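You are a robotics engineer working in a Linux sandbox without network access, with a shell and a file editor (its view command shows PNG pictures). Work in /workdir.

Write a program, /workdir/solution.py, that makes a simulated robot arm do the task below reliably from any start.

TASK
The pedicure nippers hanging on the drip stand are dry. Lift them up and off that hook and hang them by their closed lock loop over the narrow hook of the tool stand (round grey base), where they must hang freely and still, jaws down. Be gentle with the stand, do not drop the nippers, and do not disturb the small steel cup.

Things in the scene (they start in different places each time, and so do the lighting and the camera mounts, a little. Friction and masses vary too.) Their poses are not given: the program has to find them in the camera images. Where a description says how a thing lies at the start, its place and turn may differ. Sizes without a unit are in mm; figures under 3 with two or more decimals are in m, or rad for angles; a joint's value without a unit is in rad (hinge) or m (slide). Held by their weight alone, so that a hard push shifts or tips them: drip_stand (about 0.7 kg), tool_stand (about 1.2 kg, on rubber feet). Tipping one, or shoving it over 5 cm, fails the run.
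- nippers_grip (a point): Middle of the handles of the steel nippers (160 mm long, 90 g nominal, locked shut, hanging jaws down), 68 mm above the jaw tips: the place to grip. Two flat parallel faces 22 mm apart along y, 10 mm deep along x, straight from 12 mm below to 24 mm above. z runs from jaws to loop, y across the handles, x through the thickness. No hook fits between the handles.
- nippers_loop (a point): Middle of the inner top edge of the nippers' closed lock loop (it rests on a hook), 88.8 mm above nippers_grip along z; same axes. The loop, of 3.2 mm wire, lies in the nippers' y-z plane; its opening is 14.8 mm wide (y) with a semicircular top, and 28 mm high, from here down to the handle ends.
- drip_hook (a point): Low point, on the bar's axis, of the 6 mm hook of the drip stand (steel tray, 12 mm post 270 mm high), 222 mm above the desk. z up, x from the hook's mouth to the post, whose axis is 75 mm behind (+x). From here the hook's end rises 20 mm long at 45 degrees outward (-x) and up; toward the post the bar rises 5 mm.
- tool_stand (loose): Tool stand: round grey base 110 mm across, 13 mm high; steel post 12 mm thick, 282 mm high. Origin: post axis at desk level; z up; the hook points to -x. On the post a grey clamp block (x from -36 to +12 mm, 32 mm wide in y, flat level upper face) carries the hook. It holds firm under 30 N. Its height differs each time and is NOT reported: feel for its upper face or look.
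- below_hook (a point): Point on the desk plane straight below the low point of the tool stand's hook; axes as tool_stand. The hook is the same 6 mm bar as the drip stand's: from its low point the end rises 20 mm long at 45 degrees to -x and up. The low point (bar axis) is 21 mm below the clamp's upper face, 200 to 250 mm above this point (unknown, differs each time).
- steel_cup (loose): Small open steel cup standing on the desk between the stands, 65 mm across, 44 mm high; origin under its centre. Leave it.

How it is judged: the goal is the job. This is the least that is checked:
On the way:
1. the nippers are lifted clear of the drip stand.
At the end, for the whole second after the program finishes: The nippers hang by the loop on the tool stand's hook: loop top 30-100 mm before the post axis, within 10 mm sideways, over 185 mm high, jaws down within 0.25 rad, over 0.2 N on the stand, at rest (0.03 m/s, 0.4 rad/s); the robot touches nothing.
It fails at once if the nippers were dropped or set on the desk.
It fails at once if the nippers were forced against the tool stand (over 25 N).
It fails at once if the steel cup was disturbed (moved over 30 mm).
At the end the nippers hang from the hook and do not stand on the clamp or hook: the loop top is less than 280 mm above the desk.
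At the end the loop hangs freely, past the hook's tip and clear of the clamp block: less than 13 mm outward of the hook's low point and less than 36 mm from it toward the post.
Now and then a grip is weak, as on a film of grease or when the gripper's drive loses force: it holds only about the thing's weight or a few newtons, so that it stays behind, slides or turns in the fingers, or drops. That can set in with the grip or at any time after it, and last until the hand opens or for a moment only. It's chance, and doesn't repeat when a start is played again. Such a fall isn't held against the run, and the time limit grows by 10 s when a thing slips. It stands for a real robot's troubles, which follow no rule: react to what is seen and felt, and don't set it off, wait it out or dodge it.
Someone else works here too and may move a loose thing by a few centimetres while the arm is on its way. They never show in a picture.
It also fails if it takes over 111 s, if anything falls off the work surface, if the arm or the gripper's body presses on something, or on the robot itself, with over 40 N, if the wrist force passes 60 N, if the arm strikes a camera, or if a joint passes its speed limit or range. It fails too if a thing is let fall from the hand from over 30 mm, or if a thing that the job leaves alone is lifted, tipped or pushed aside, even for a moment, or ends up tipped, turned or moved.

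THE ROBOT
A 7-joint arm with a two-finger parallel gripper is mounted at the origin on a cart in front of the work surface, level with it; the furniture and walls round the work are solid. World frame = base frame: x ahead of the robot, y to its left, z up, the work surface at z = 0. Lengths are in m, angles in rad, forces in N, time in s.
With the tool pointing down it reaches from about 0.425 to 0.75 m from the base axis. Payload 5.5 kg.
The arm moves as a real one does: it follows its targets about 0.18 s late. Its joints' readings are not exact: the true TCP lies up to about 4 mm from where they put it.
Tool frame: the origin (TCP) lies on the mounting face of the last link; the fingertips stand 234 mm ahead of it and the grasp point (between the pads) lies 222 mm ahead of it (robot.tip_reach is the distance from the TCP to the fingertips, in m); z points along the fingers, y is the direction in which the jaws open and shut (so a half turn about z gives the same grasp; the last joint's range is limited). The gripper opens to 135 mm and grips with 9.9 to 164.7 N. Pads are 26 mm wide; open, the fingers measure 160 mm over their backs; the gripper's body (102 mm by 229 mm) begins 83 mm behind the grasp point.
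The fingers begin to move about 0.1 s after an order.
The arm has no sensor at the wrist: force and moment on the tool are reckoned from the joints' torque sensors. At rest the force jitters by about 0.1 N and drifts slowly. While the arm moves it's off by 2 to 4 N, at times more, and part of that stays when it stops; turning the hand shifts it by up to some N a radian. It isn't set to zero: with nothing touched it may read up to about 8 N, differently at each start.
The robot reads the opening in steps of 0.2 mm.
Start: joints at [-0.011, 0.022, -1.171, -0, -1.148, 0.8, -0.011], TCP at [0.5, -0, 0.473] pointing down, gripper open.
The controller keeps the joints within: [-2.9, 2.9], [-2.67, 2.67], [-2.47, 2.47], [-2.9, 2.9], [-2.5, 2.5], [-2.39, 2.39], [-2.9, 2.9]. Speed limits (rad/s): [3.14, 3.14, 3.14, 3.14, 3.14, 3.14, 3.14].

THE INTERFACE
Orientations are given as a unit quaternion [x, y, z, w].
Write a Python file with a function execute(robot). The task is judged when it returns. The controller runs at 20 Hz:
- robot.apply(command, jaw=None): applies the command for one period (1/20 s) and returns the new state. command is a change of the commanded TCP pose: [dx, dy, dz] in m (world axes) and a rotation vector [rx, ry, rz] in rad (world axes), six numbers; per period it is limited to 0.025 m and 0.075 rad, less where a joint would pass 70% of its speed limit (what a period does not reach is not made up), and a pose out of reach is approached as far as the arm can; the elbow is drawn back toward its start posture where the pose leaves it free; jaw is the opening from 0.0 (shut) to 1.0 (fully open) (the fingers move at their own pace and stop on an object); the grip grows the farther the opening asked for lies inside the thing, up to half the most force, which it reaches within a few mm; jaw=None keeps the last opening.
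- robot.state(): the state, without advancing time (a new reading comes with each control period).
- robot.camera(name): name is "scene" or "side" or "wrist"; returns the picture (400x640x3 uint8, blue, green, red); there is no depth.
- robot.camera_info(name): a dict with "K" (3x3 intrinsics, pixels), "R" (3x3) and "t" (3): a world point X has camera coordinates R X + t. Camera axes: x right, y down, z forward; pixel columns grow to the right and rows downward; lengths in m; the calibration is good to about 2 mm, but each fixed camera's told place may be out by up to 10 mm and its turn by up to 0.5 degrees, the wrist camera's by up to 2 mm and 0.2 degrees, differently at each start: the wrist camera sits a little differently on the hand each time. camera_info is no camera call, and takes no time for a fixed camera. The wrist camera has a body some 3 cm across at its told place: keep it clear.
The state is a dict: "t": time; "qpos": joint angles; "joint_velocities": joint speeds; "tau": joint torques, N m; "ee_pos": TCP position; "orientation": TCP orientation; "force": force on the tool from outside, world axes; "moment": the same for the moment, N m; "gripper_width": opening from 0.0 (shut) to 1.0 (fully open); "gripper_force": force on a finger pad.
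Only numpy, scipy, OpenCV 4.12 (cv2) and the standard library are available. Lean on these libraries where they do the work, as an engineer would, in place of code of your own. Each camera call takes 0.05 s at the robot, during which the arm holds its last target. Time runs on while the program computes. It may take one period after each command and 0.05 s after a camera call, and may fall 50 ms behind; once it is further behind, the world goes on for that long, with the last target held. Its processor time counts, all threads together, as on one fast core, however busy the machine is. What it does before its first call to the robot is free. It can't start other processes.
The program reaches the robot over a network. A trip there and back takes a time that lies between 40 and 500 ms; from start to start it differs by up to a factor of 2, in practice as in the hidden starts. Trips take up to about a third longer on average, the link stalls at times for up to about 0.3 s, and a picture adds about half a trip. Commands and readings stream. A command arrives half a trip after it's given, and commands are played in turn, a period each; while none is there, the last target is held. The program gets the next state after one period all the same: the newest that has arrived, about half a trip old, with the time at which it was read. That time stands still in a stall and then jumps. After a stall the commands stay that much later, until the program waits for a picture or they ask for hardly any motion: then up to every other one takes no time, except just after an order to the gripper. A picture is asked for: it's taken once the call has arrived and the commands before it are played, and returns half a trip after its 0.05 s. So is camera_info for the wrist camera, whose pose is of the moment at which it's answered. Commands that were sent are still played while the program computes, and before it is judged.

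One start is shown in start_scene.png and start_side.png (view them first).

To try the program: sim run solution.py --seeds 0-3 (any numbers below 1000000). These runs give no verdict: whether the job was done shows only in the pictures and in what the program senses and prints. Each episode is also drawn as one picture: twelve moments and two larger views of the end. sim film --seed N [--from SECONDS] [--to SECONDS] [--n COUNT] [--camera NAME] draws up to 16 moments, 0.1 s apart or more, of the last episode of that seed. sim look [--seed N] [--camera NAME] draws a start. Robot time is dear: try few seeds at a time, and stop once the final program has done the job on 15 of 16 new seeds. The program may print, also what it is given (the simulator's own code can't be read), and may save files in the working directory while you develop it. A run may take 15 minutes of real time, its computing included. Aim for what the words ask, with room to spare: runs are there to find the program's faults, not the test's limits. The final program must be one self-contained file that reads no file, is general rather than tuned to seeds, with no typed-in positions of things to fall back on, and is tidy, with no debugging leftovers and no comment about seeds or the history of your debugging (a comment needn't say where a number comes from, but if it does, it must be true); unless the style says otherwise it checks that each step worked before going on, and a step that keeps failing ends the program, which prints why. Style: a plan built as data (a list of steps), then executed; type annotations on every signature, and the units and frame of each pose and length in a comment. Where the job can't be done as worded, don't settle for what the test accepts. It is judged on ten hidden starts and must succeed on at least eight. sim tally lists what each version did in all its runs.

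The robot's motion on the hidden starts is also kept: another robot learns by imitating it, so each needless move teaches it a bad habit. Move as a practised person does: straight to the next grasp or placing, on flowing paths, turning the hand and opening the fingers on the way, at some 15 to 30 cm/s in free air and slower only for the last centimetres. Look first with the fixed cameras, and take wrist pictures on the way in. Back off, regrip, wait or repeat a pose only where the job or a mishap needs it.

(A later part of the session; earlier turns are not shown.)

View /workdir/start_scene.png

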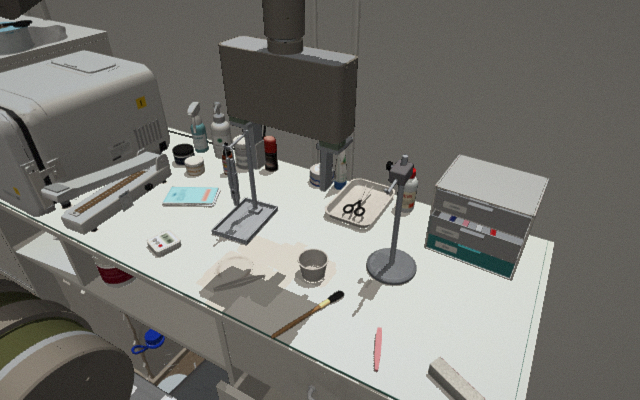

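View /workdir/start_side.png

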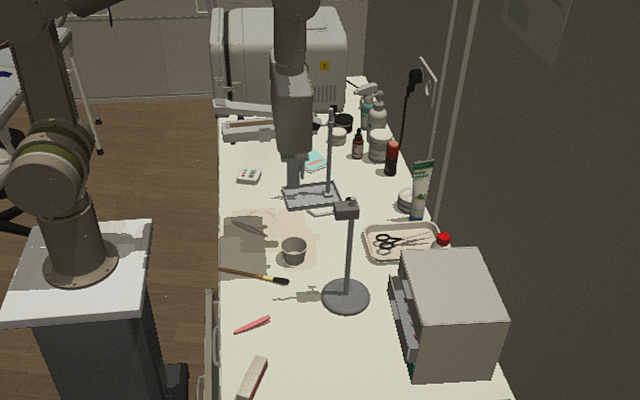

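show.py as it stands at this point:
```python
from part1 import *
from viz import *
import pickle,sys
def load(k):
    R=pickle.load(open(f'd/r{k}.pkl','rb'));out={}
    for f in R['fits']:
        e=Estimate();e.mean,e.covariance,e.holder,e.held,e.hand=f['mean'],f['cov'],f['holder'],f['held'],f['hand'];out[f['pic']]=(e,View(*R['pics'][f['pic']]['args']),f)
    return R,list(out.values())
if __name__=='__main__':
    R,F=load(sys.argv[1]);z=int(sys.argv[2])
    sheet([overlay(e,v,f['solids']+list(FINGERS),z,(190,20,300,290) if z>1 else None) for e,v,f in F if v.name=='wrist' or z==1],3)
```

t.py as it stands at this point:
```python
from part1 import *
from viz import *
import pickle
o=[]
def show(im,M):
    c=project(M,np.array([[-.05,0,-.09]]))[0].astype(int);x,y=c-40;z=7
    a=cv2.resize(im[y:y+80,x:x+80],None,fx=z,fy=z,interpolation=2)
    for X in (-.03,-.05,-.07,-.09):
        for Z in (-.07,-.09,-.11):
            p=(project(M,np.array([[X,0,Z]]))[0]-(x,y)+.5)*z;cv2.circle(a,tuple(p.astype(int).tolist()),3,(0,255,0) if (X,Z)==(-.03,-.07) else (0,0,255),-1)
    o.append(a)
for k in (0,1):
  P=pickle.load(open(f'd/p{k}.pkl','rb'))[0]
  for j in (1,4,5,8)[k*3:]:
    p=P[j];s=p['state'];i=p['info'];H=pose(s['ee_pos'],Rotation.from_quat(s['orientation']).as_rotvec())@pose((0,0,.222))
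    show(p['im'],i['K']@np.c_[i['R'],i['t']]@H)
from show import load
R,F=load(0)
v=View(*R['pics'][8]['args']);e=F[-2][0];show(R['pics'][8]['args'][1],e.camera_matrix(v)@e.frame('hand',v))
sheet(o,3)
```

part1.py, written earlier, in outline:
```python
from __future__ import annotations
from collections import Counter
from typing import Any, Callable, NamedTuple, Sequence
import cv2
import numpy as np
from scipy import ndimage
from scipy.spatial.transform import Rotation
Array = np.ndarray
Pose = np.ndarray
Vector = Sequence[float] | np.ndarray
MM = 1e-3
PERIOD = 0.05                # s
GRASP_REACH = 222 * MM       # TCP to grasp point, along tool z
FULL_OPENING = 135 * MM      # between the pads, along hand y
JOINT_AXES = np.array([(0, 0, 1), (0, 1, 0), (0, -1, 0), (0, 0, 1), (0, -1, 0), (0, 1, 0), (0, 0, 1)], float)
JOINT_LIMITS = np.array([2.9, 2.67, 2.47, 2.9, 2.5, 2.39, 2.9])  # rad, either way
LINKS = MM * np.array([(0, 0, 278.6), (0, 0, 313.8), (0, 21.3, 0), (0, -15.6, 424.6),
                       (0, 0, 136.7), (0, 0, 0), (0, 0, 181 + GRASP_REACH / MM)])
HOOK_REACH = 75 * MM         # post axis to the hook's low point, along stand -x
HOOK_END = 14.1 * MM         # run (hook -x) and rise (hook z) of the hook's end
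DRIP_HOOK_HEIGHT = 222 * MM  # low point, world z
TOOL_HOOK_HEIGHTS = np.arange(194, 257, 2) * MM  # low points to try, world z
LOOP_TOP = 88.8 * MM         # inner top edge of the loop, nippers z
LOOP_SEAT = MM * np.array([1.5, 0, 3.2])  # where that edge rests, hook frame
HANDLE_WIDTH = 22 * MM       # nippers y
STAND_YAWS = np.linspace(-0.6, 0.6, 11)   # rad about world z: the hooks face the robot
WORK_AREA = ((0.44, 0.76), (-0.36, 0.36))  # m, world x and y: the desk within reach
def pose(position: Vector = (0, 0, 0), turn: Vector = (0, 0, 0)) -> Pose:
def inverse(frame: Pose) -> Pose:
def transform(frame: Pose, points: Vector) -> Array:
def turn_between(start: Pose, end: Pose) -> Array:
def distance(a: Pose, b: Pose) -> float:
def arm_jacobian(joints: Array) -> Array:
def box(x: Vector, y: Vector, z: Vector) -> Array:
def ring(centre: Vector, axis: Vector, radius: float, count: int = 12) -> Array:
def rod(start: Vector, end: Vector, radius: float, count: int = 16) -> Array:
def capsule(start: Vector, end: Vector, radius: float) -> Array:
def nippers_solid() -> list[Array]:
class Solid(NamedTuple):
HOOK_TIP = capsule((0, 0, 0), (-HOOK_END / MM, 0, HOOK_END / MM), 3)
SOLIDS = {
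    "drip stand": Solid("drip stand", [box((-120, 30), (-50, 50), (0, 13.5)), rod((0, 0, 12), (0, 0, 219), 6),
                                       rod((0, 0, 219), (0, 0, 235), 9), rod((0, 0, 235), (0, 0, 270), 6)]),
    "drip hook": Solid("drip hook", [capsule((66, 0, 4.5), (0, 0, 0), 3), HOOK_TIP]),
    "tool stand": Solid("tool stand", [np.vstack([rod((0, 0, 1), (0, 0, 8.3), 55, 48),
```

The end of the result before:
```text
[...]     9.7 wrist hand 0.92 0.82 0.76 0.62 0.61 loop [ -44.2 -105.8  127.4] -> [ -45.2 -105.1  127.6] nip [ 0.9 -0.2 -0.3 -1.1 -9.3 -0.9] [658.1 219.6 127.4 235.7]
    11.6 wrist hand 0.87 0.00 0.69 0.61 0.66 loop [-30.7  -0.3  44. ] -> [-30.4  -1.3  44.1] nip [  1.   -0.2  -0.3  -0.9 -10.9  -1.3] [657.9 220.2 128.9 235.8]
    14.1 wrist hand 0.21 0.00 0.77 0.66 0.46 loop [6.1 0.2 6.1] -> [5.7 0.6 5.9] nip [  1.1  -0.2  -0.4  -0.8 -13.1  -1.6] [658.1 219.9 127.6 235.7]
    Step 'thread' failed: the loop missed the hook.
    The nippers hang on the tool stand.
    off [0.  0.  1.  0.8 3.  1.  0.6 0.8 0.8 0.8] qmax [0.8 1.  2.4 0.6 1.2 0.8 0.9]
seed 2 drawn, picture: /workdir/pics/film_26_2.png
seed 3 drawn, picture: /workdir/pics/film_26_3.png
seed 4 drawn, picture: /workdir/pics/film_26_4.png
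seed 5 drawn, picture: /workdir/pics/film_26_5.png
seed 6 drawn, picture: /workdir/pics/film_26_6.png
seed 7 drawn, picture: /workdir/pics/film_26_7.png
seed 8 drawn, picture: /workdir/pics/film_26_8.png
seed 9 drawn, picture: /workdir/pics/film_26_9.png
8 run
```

```bash
cd /workdir; cat > t.py <<'E'
from show import *
np.set_printoptions(suppress=True,precision=1,linewidth=170)
o=[]
for k,t in ((2,18.6),(3,10.2),(8,12.5),(9,12.6),(6,20.3)):
    R,F=load(k);e=[e for e,v,f in F if R['pics'][f['pic']]['state']['t']<t][-1];Hk=inverse(e.frame('tool hook'));print(k)
    for s,c,j in R['log'][::2]:
        if t-.5<s['t']<t+1.4:
            H=pose(s['ee_pos'],Rotation.from_quat(s['orientation']).as_rotvec())@pose((0,0,.222));e.hand=H
            print('%.2f'%s['t'],transform(Hk@e.frame('nippers'),(0,0,LOOP_TOP))*1e3,s['force'],'%.0f'%(1e3*distance(H,e.frame('tool stand'))),s['moment']*10)
    if k!=3:
        P=R['pics'];o+=[cv2.resize(P[-3]['args'][1][80:320,250:410],None,fx=2.5,fy=2.5,interpolation=2),cv2.resize(P[-1]['args'][1][0:300,220:470][::-1,::-1],None,fx=2,fy=2,interpolation=2)]
sheet(o,4)
E
python3 t.py; sim film --seed 8 --from 12.2 --to 13.7 --n 16 --camera side
```

View /workdir/v.png

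```text
2
18.18 [-29.8   2.2  41.4] [-0.7 -0.4 -1.7] 220 [ 1.4 14.6  0.5]
18.28 [-29.8   2.1  41.4] [-0.6 -0.1 -1.4] 220 [ 1.4 14.6  0.5]
18.39 [-29.6   1.9  41. ] [-0.9  0.4 -1.2] 220 [ 1.5 14.5  0.7]
18.48 [-29.2   1.3  40. ] [-1.5  0.  -1.6] 219 [ 1.4 14.2  1.2]
18.56 [-28.3   1.5  38.3] [-1.3 -0.2 -2.3] 217 [ 0.4 14.2  0.6]
18.68 [-26.1   3.   34.9] [ 0.3 -1.4 -1.9] 213 [ 2.3 14.7  1. ]
18.78 [-23.5   1.   31.8] [-0.9  0.6 -1.9] 209 [ 0.5 14.4  0.4]
18.89 [-20.7   0.2  28.6] [-0.3  0.6 -2.6] 205 [ 0.2 14.5  0. ]
18.97 [-18.6  -0.   26.5] [-1.4  1.1 -2.5] 202 [ 0.3 14.1  1. ]
18.97 [-18.6  -0.   26.5] [-1.4  1.1 -2.5] 202 [ 0.3 14.1  1. ]
19.17 [-13.   -0.3  20.8] [-1.4  0.9 -3.2] 194 [-0.1 14.   1.1]
19.27 [-10.9  -0.5  18.7] [-0.5 -0.3 -2.4] 191 [ 0.9 14.4  0.6]
19.38 [-9.7 -0.3 17.5] [ 0.2 -0.5 -2.5] 189 [ 0.9 14.7 -0. ]
19.47 [-7.9 -0.4 15.8] [ 0.4  0.4 -2.9] 187 [ 0.1 14.6 -0.4]
19.57 [-5.3 -0.6 13.3] [-2.2  0.4 -2.6] 184 [ 0.4 13.9  1.6]
19.68 [-2.5 -0.5 10.1] [-3.2  0.1 -3.2] 180 [ 0.7 15.7  1.8]
19.78 [ 0.4 -0.4  6.7] [-1.1 -0.2 -2.8] 175 [ 1.9 17.   0.7]
19.88 [ 2.9 -0.5  4.4] [-2.  -0.2 -3.9] 172 [ 1.2 16.9  1.4]
19.98 [ 4.6 -0.5  2.8] [-1.4  1.  -4.9] 170 [ 0.1 17.   0.8]
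3
9.76 [-56.6 185.2 122.1] [-0.4  0.5  0.9] 342 [-0.4 14.9  0.5]
9.82 [-52.1 174.6 121.3] [ 0.5 -0.  -1.5] 334 [-1.2 15.7  0.2]
9.90 [-47.  161.9 122.3] [ 0.1 -0.8 -0.1] 327 [-1.7 14.9 -0.6]
10.07 [-40.7 143.3 124.2] [ 0.2  0.5 -2.1] 317 [-1.2 15.6 -0.5]
10.69 [-36.8 134.7 126.4] [-0.6  0.4 -1.4] 313 [-1.2 16.   0.1]
10.80 [-36.8 134.6 126.5] [-0.5  0.4 -1.3] 313 [-1.2 15.9  0. ]
10.90 [-36.7 134.6 126.6] [-0.6  0.4 -1.1] 313 [-1.1 15.9  0.2]
10.99 [-36.7 134.5 126.6] [-0.4  0.6 -1.1] 313 [-0.9 15.8  0.3]
11.08 [-36.9 133.7 126.9] [ 0.5  1.2 -1.3] 313 [-0.6 15.4  0.6]
11.22 [-38.4 126.9 124.8] [ 0.5 -0.1  0.7] 309 [-1.2 14.3  0.8]
11.32 [-41.2 113.9 117.2] [ 1.1  0.  -1.7] 299 [-1.3 14.8 -0.3]
11.39 [-42.9 104.4 112. ] [-0.3 -0.2  0.4] 292 [-1.3 15.   0.5]
11.48 [-45.4  89.1 102.8] [-1.6  1.3 -1.3] 280 [-0.3 16.4  0.8]
11.58 [-47.2  69.9  90.4] [ 0.1 -0.1  0.1] 265 [-1.3 15.  -0. ]
8
12.09 [-26.6  -0.7  45.4] [-1.7 -0.  -2.7] 217 [ 1.6 15.3 -0.7]
12.18 [-26.6  -1.2  44.1] [-1.  -0.1 -1.7] 216 [ 1.  15.  -0.6]
12.26 [-26.3  -0.9  41.8] [ 0.1 -0.1  0.3] 214 [-0.5 14.8 -0.1]
12.40 [-23.8   0.1  37.8] [ 0.  -1.  -0.8] 209 [ 0.7 15.3 -0.5]
12.47 [-22.    0.2  36.1] [ 0.1 -0.1 -0.6] 207 [ 0.2 15.2 -0.1]
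12.56 [-19.5   0.6  33.7] [-0.3  0.  -0.7] 203 [ 0.2 15.1 -0.1]
12.68 [-15.8   0.8  30.3] [ 0.1  0.  -1.3] 199 [ 0.5 15.5  0.1]
12.74 [-14.3   0.7  28.5] [ 1.4 -0.5 -1.7] 196 [ 1.2 16.1  0.4]
12.88 [-10.7   0.3  23.7] [-0.9  0.9 -1.6] 190 [ 0.2 15.2 -0.1]
12.97 [-8.4  0.2 21.3] [ 0.3  0.4 -1.8] 187 [ 0.6 15.8  0.4]
13.06 [-6.   0.  18.5] [-0.2 -0.1 -2.3] 184 [ 1.1 15.8 -0.1]
13.16 [-3.3 -0.1 15.4] [-0.2  0.4 -1.6] 180 [ 0.5 15.3 -0. ]
13.28 [-0.2 -0.4 11.3] [ 0.1  0.8 -2.6] 175 [ 1.  16.1  0.3]
13.39 [ 2.3 -0.6  8. ] [-0.4 -1.1 -1.4] 171 [ 1.2 15.3 -0.8]
13.48 [ 3.7 -0.7  6. ] [-0.6 -0.4 -1.1] 168 [ 0.7 14.9 -0.4]
13.59 [ 4.6 -0.7  4.8] [-0.2  0.  -0.5] 167 [ 0.2 14.9 -0. ]
9
12.12 [-30.3  -1.   43.6] [-2.3 -1.3  0.1] 223 [-1.3 12.6 -1.9]
12.29 [-29.    0.3  41.2] [-1.   0.4 -0.3] 220 [-1.7 14.1 -0.1]
12.39 [-27.2  -0.9  38.7] [-1.7  0.   0.1] 217 [-2.4 13.  -1.1]
12.46 [-26.   -1.5  37.7] [-2.5 -1.5  0.7] 216 [-1.8 12.3 -2.1]
12.59 [-22.5  -1.4  36.3] [-0.8 -1.2 -0.2] 213 [-1.1 13.9 -0.8]
12.69 [-19.9  -1.   33.7] [-0.9 -1.1 -0. ] 209 [-1.2 13.7 -0.9]
12.79 [-17.5  -0.7  30.1] [-3.8 -0.8 -1. ] 205 [-1.3 12.  -2.5]
12.89 [-14.7  -0.5  27.2] [-1.5 -1.9 -0.1] 201 [-0.8 13.4 -1.4]
12.98 [-12.1  -0.3  24.6] [-2.1 -1.4 -0.6] 198 [-0.9 13.  -1.7]
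13.09 [-9.1 -0.1 21.5] [-1.2 -0.6 -0.8] 194 [-1.4 13.7 -0.8]
13.14 [-7.7  0.1 20. ] [-1.8 -1.4 -1.5] 192 [-0.3 13.5 -1.5]
13.22 [-5.5  0.3 17.5] [-2.5 -2.7 -1.5] 188 [ 0.7 12.9 -2.3]
13.36 [-2.   0.5 13.3] [-3.9 -0.8 -1.1] 183 [-0.9 11.8 -2.7]
13.47 [0.7 0.8 9.9] [-1.9 -0.9 -1.7] 179 [-0.6 13.4 -1.6]
13.57 [2.8 1.  7.1] [-2.  -0.9 -2.2] 175 [-0.3 13.4 -1.6]
6
19.91 [-22.6   0.4  32.2] [0.6 3.5 1.4] 189 [ 4.2 10.6  5.8]
19.98 [-20.8   0.2  29.8] [-1.   3.1  0.9] 186 [ 3.5 12.   7. ]
20.10 [-18.   -0.2  25.8] [-0.3  2.8 -0.1] 182 [ 2.4 13.6  6. ]
20.15 [-16.6  -0.3  24.3] [-0.   3.9  0.9] 180 [ 3.7 11.7  7.1]
20.15 [-16.6  -0.3  24.3] [-0.   3.9  0.9] 180 [ 3.7 11.7  7.1]
20.38 [-11.6  -0.4  19. ] [-1.2  1.7  0.3] 172 [ 2.7 13.1  4.5]
20.50 [-8.4 -0.8 15.6] [-1.6  0.9  0.9] 168 [ 3.7 11.5  4.1]
20.60 [-6.6 -0.8 13.5] [-1.1 -0.1  1.2] 165 [ 3.5 11.4  1.2]
20.66 [-5.4 -0.8 12. ] [-0.4  1.6  0.2] 163 [ 2.7 12.9  3.1]
20.73 [-3.7 -1.   9.8] [-0.8  2.3 -0. ] 160 [ 2.3 13.6  5.3]
20.92 [ 0.7 -1.4  3.9] [-0.4  1.7 -0.8] 153 [ 1.2 15.   3.7]
20.99 [ 2.3 -1.6  2.3] [-5.   5.5 13. ] 151 [ 5.7 -8.2 11.7]
21.08 [ 4.1 -1.8  1.8] [-7.5  6.6 18. ] 150 [  4.4 -15.3  13.4]
21.20 [ 5.1 -1.7  1.6] [-8.1  6.9 21.6] 149 [  4.8 -20.9  13.5]
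21.30 [ 5.4 -1.7  1.6] [-7.2  7.3 22.7] 149 [  5.8 -23.5  13.3]
21.41 [ 5.5 -1.7  1.6] [-7.2  7.  22.9] 149 [  6.1 -23.9  12.9]
21.49 [ 5.5 -1.7  1.6] [-7.5  7.1 22.8] 149 [  6.3 -23.7  13.6]
21.55 [ 5.6 -1.8  1.6] [-7.4  7.3 22.7] 149 [  6.1 -23.4  13.6]
21.68 [ 5.6 -1.8  1.6] [-7.3  7.2 22.7] 149 [  6.1 -23.6  13.4]
picture: /workdir/pics/part_1_8.png
```

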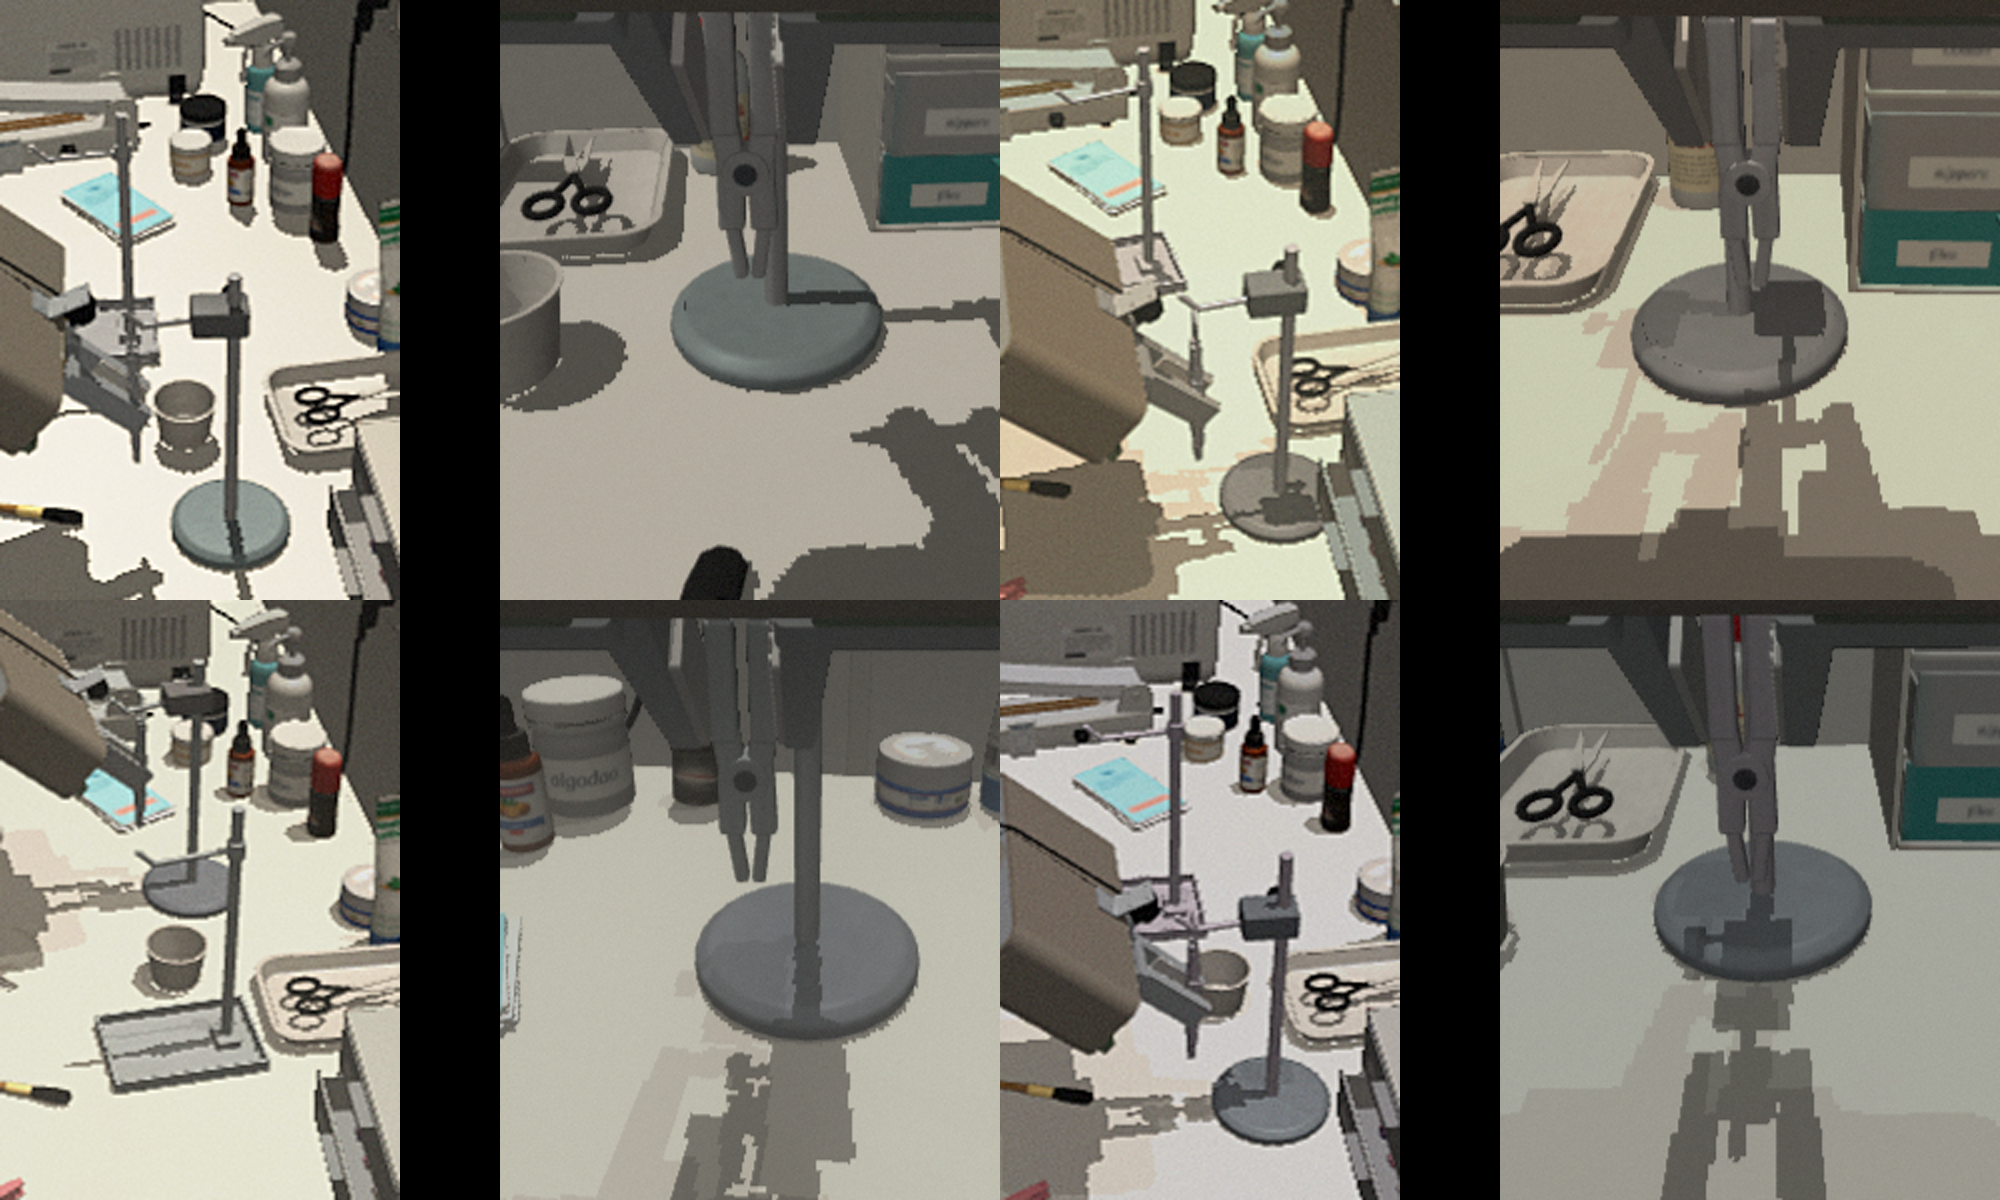

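```bash
cd /workdir; cat > t.py <<'E'
from show import *
np.set_printoptions(suppress=True,precision=1,linewidth=250)
for k in (6,4,7):
    R,F=load(k);s0=R['pics'][0]['state'];p=s0['ee_pos'].copy();Q=Rotation.from_quat(s0['orientation']);C=[];A=[];T=[]
    for s,c,j in R['log']:
        p=p+c[:3];Q=Rotation.from_rotvec(c[3:])*Q;C.append(p+Q.apply([0,0,.222]));A.append(s['ee_pos']+Rotation.from_quat(s['orientation']).apply([0,0,.222]));T.append(s['t'])
    T=np.array(T)
    for P in R['pics'][2:]:
        t=P['state']['t'];i=np.searchsorted(T,t)
        print(k,'%.1f'%t,' '.join('%.2f:%.1f'%(T[j]-t,1e3*np.linalg.norm(A[j]-C[i-1])) for j in range(i-3,min(i+6,len(T)))),'pic',(P['args'][4][:3,3]-C[i-1])*1e3,'%.3f'%abs(P['state']['joint_velocities']).max())
    i=[n for n,(s,c,j) in enumerate(R['log']) if j<.28][0];print('grip',' '.join('%.2f:%.1f'%(T[j],1e3*np.linalg.norm(A[j]-C[i])) for j in range(i-5,i+16)))
E
python3 t.py; python3 show.py 4 2
```

View /workdir/v.png

```text
6 3.5 -0.62:13.8 -0.57:9.5 -0.52:6.5 0.12:0.7 0.17:0.7 0.20:0.7 0.25:0.7 0.31:0.7 0.36:0.7 pic [-0.  -0.3  0.6] 0.004
6 7.1 -0.60:3.5 -0.56:3.5 -0.53:3.5 0.13:0.9 0.19:0.9 0.24:0.9 0.29:0.9 0.34:0.9 0.38:0.8 pic [ 0.4 -0.1  1. ] 0.003
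6 10.3 -0.61:16.8 -0.56:11.4 -0.51:7.9 0.11:1.0 0.16:1.0 0.17:1.0 0.17:1.0 0.30:1.1 0.35:1.1 pic [-0.3 -0.7 -0.2] 0.012
6 13.9 -0.54:9.5 -0.49:7.2 -0.44:5.1 0.11:0.8 0.17:0.8 0.22:0.8 0.27:0.8 0.32:0.8 0.37:0.8 pic [ 0.5 -0.   0.7] 0.005
6 16.8 -0.74:49.2 -0.69:39.0 -0.66:33.1 0.16:5.5 0.20:5.6 0.25:5.6 0.30:4.9 0.30:4.9 0.30:4.9 pic [1.3 0.7 4.7] 0.017
6 18.8 -0.57:32.2 -0.54:27.4 -0.49:18.8 0.17:0.9 0.22:0.9 0.27:0.9 0.31:0.9 0.36:0.8 0.42:0.8 pic [0.3 0.  1.1] 0.005
6 22.5 -0.61:15.8 -0.56:14.0 -0.51:11.8 pic [ 0.8 -0.5  1.5] 0.005
6 23.0 -1.07:15.8 -1.02:14.0 -0.98:11.8 pic [ 0.3 -0.3  0.7] 0.001
6 23.4 -1.50:15.8 -1.45:14.0 -1.40:11.8 pic [-0.2  0.7  0.2] 0.001
grip 4.62:16.9 4.67:12.9 4.68:11.7 4.73:8.4 4.83:4.4 4.88:3.2 4.93:2.2 4.98:1.7 5.01:1.4 5.06:1.2 5.12:1.0 5.17:0.9 5.21:0.9 5.26:0.9 5.31:0.9 5.36:1.0 5.42:1.0 5.47:1.1 5.52:1.2 5.57:1.2 5.62:0.9
4 3.3 -0.58:12.2 -0.53:8.4 -0.48:5.7 0.12:0.7 0.18:0.7 0.23:0.7 0.24:0.7 0.29:0.7 0.38:0.7 pic [-0.  -0.4  0.6] 0.005
4 6.7 -0.49:2.7 -0.44:1.8 -0.38:1.2 0.12:0.8 0.17:0.8 0.22:0.8 0.27:0.8 0.33:0.8 0.38:0.8 pic [0.3 0.1 0.8] 0.002
4 9.7 -0.50:11.4 -0.45:10.4 -0.38:8.8 0.19:4.7 0.24:4.2 0.29:3.8 0.34:3.5 0.38:2.9 0.43:2.2 pic [1.4 0.5 5.2] 0.026
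4 12.0 -0.57:12.8 -0.53:8.7 -0.47:5.9 0.08:0.2 0.13:0.3 0.18:0.3 0.24:0.3 0.30:0.4 0.30:0.4 pic [ 0.3 -0.2  0.2] 0.028
4 14.4 -0.51:3.1 -0.46:2.1 -0.40:1.4 0.11:0.8 0.15:0.8 0.20:0.8 0.25:0.8 0.30:0.8 0.35:0.8 pic [ 0.2 -0.1  0.7] 0.000
4 16.5 -0.53:10.9 -0.50:8.6 -0.48:7.2 pic [0.2 0.1 0. ] 0.009
grip 4.38:20.4 4.43:17.5 4.50:12.9 4.54:10.0 4.59:7.1 4.64:4.7 4.69:3.1 4.75:1.9 4.78:1.5 4.83:1.2 4.89:1.0 4.94:0.9 4.94:0.9 4.99:0.8 5.08:0.8 5.14:0.8 5.17:0.7 5.22:0.7 5.29:0.7 5.35:0.7 5.40:0.7
7 3.1 -0.57:16.3 -0.51:9.7 -0.44:5.4 0.11:0.9 0.16:0.8 0.21:0.8 0.25:0.8 0.32:0.8 0.36:0.8 pic [ 0.2 -0.3  0.9] 0.007
7 6.5 -0.47:5.1 -0.42:3.3 -0.38:2.2 0.14:0.7 0.19:0.7 0.24:0.8 0.25:0.8 0.30:0.8 0.37:0.8 pic [ 0.1 -0.1  0.5] 0.006
7 9.3 -0.48:12.3 -0.43:8.2 -0.39:6.0 0.16:3.4 0.21:3.4 0.28:3.5 0.33:3.5 0.38:3.5 0.44:3.0 pic [0.2 0.  3.1] 0.019
7 11.1 -0.42:6.8 -0.38:4.6 -0.33:2.9 0.11:0.8 0.15:0.8 0.20:0.8 0.25:0.7 0.27:0.7 0.27:0.7 pic [ 0.1 -0.4  0.8] 0.003
7 13.5 -0.43:5.2 -0.39:4.0 -0.34:2.8 0.12:0.6 0.17:0.7 0.22:0.7 0.27:0.7 0.32:0.8 0.38:0.8 pic [-0.3  0.6  0.2] 0.022
7 15.6 -0.47:11.6 -0.43:8.5 -0.38:5.7 pic [ 0.8 -0.1  0.6] 0.008
grip 4.24:11.3 4.28:8.5 4.33:5.9 4.38:4.1 4.42:3.1 4.47:2.3 4.53:2.0 4.58:1.8 4.61:1.7 4.66:1.7 4.68:1.6 4.73:1.6 4.83:1.6 4.86:1.6 4.93:1.6 4.97:1.6 5.03:1.6 5.06:1.6 5.12:1.6 5.17:1.6 5.24:1.6
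```

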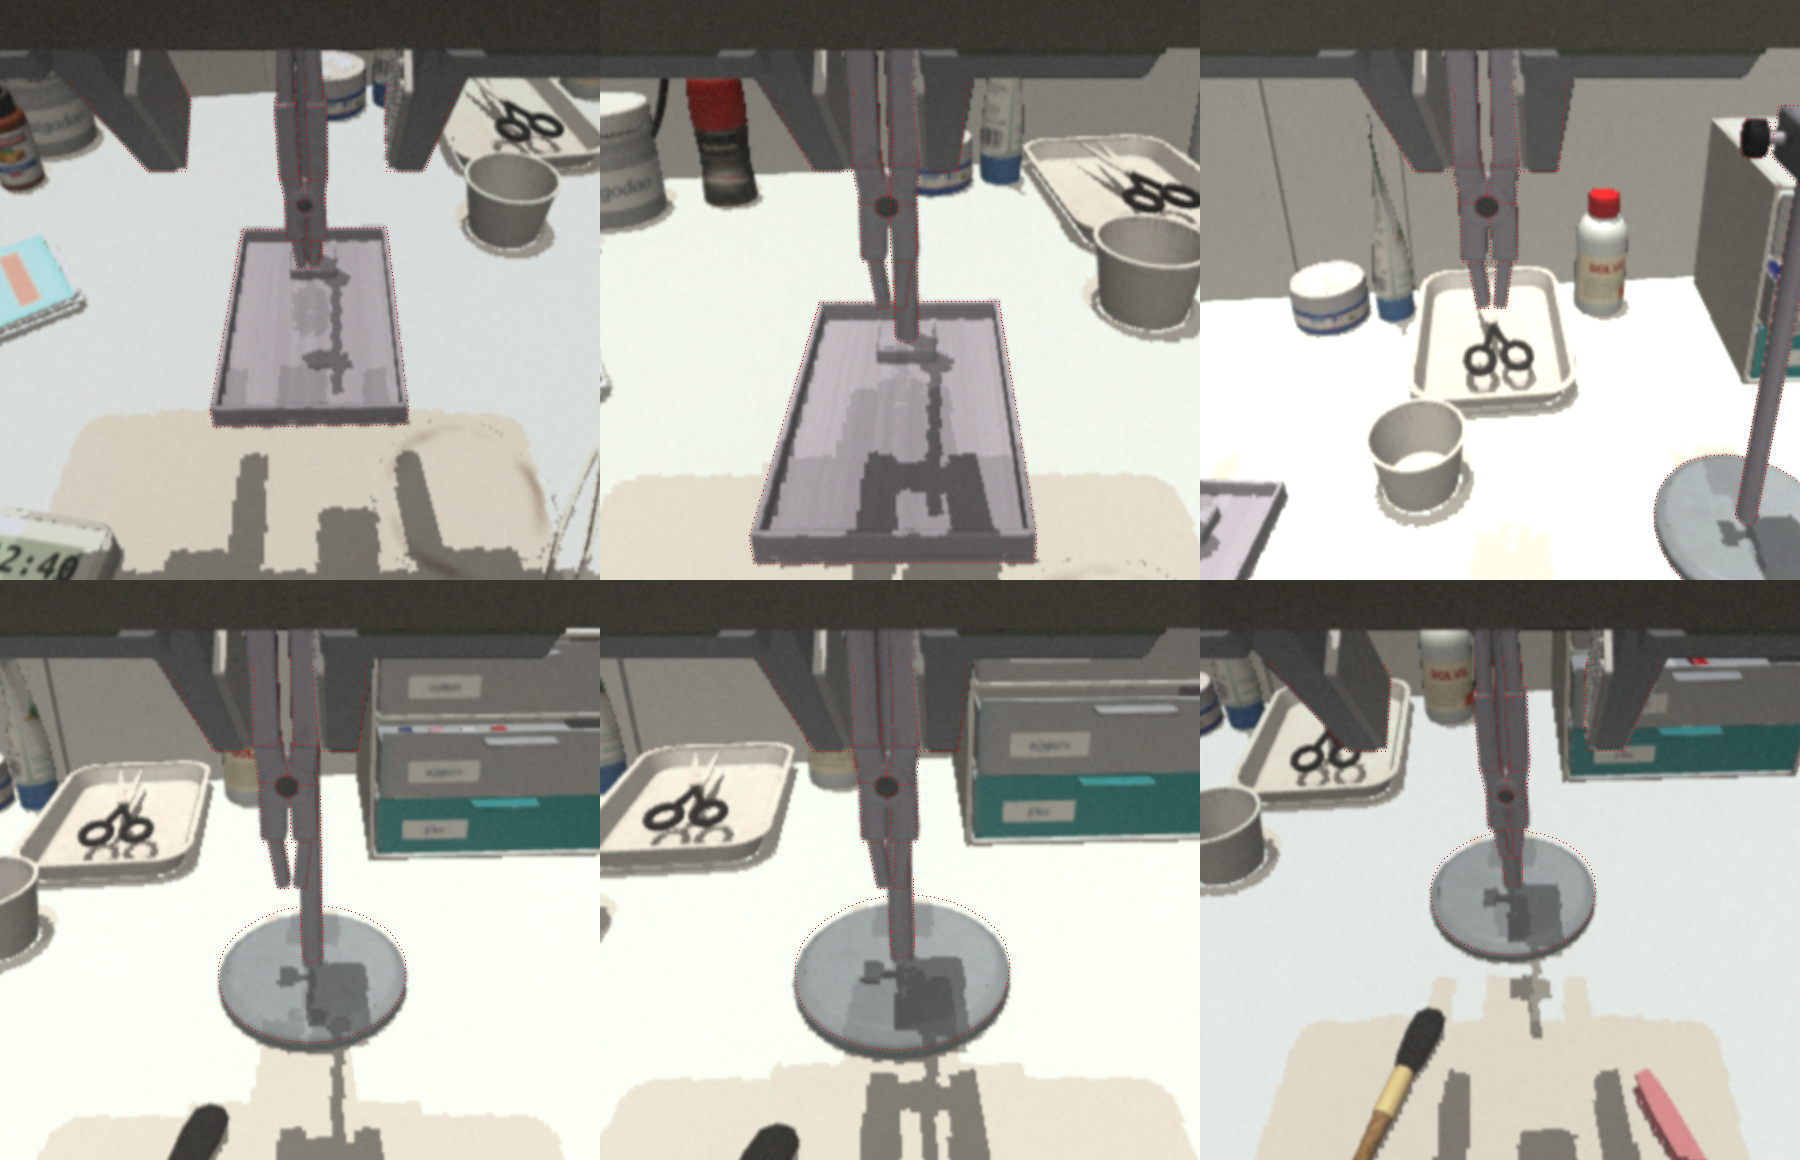

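```bash
cd /workdir; cat > cal3.py <<'E'
from show import *
import part1
G=dict(t0=1,t1=5.2,tz=-68,m0=2,m1=7.7,jb=-48,j0=.5,j1=9.3,k1=9.3,piv=-26,pr=3.7,hi=2.5,ho=11,u1=9.5,fo=12.5,fb=12.5,fx=13,fi=0,b0=1,b1=8.3,br=49.5,R=55)
def build(g):
    pieces=[((2,g['t0'],g['t1'],g['tz']),(3,g['m0'],g['m1'],g['jb'])),((4,g['j0'],g['j1'],g['jb']),(4,.5,g['k1'],-26)),((4,.5,g['k1'],-26),(5,g['hi'],g['ho'],-12)),((5,g['hi'],g['ho'],-12),(5,g['hi'],g['ho'],24)),((4,2.5,g['u1'],24),(4,2,8.3,60.8))]
    n=[np.vstack([box((-x,x),(s*a,s*b),(z,)) for x,a,b,z in p]) for s in (1,-1) for p in pieces]+[ring((-6,0,g['piv']),(1,0,0),g['pr'])]
    f=lambda s:[np.vstack([box((-g['fx'],g['fx']),(s*g['fi'],s*g['fo']),(12,)),box((-13,13),(s*g['fi'],s*g['fb']),(-62,))])]
    return {'nippers':n,'left finger':f(1),'right finger':f(-1),'tool stand':[np.vstack([rod((0,0,g['b0']),(0,0,g['b1']),g['R'],48),ring((0,0,13),(0,0,1),g['br'],48)]),rod((0,0,13),(0,0,282),6)]}
D=[x for k in (0,1,3,5,7,8,9) for x in load(k)[1][2:(6 if k>7 else 99)]]
keys=list(G);g0=np.array([G[k] for k in keys],float);g=g0.copy()
for it in range(3):
    B=build(dict(zip(keys,g)));dB=[build(dict(zip(keys,g+.1*e))) for e in np.eye(len(g))]
    for n in B: SOLIDS[n]=Solid(SOLIDS[n].frame,B[n])
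    A=np.eye(len(g))/1.**2;b=A@(g0-g);sh=[]
    for e,v,f in D:
        e.mean=f['mean'].copy();e.covariance=f['c0'].copy()*2;sol=f['solids']+list(FINGERS);r=e.fit(v,f['solids'],False);sh.append(list(r.values())[-3:])
        O=e.outlines(v,sol);p,nr,S=e.linearise(v,O);S=np.einsum('pi,pik->pk',nr,S);Jg=[]
        W={}
        for n in O:
            if n in B and len(O[n].points):
                V=np.vstack(B[n]);o=np.cumsum([0]+[len(a) for a in B[n]]);I,J=np.array([(i,j) for a,c in zip(o,o[1:]) for i in range(a,c) for j in (range(i+1,c) if c-a<40 else [min(i+1,c-1)])]).T
                d=V[J]-V[I];q=O[n].points[:,None]*1e3-V[I];t=np.clip((q*d).sum(2)/((d*d).sum(1)+1e-9),0,1);k=np.linalg.norm(q-t[...,None]*d,axis=2).argmin(1);W[n]=(I[k],J[k],t[np.arange(len(k)),k][:,None])
        for d in dB:
            O2=dict(O)
            for n,(I,J,t) in W.items():
                dv=np.vstack(d[n])-np.vstack(B[n]);O2[n]=Outline(O[n].points+1e-3*(dv[I]*(1-t)+dv[J]*t),O[n].normals)
            Jg.append(((e.pixels(v,O2)-p)*nr).sum(1)/.1)
        Jg=np.array(Jg).T;off,st=v.nearest_edges(p,nr,2);w=.5*st/(1+(off*1.5)**2)
        Hx=np.linalg.inv(np.linalg.inv(f['c0']*2)+S.T*w@S);C=Jg.T*w@S
        A+=Jg.T*w@Jg-C@Hx@C.T;b+=Jg.T*w@off-C@Hx@(S.T*w@off+np.linalg.solve(f['c0']*2,f['mean']-e.mean))
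    g+=np.linalg.solve(A,b);print(np.mean(sh,0).round(2),{k:round(float(x),1) for k,x in zip(keys,g)})
E
OMP_NUM_THREADS=1 python3 cal3.py
cat > t.py <<'E'
from show import *
sheet([cv2.resize(cv2.convertScaleAbs(load(k)[0]['pics'][4]['args'][1][150:295,290:410][::-1,::-1],alpha=1.7),None,fx=5,fy=5,interpolation=2) for k in (3,7,9)],3)
E
python3 t.py
```

View /workdir/v.png

```text
[0.74 0.6  0.7 ] {'t0': 0.8, 't1': 5.3, 'tz': -67.9, 'm0': 2.2, 'm1': 7.8, 'jb': -47.8, 'j0': 0.7, 'j1': 9.8, 'k1': 9.3, 'piv': -26.2, 'pr': 3.8, 'hi': 2.3, 'ho': 10.8, 'u1': 9.8, 'fo': 12.2, 'fb': 13.8, 'fx': 12.9, 'fi': 0.0, 'b0': 0.8, 'b1': 8.3, 'br': 49.6, 'R': 54.9}
[0.76 0.75 0.83] {'t0': 0.7, 't1': 5.3, 'tz': -67.7, 'm0': 2.3, 'm1': 7.8, 'jb': -47.5, 'j0': 0.9, 'j1': 9.9, 'k1': 9.3, 'piv': -26.3, 'pr': 3.8, 'hi': 2.2, 'ho': 10.8, 'u1': 9.9, 'fo': 12.0, 'fb': 14.5, 'fx': 12.9, 'fi': 0.1, 'b0': 0.7, 'b1': 8.3, 'br': 49.7, 'R': 54.9}
[0.76 0.76 0.9 ] {'t0': 0.7, 't1': 5.3, 'tz': -67.7, 'm0': 2.4, 'm1': 7.8, 'jb': -47.3, 'j0': 1.0, 'j1': 10.0, 'k1': 9.3, 'piv': -26.3, 'pr': 3.8, 'hi': 2.2, 'ho': 10.8, 'u1': 9.9, 'fo': 11.9, 'fb': 14.7, 'fx': 12.9, 'fi': 0.1, 'b0': 0.7, 'b1': 8.3, 'br': 49.7, 'R': 54.9}
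```

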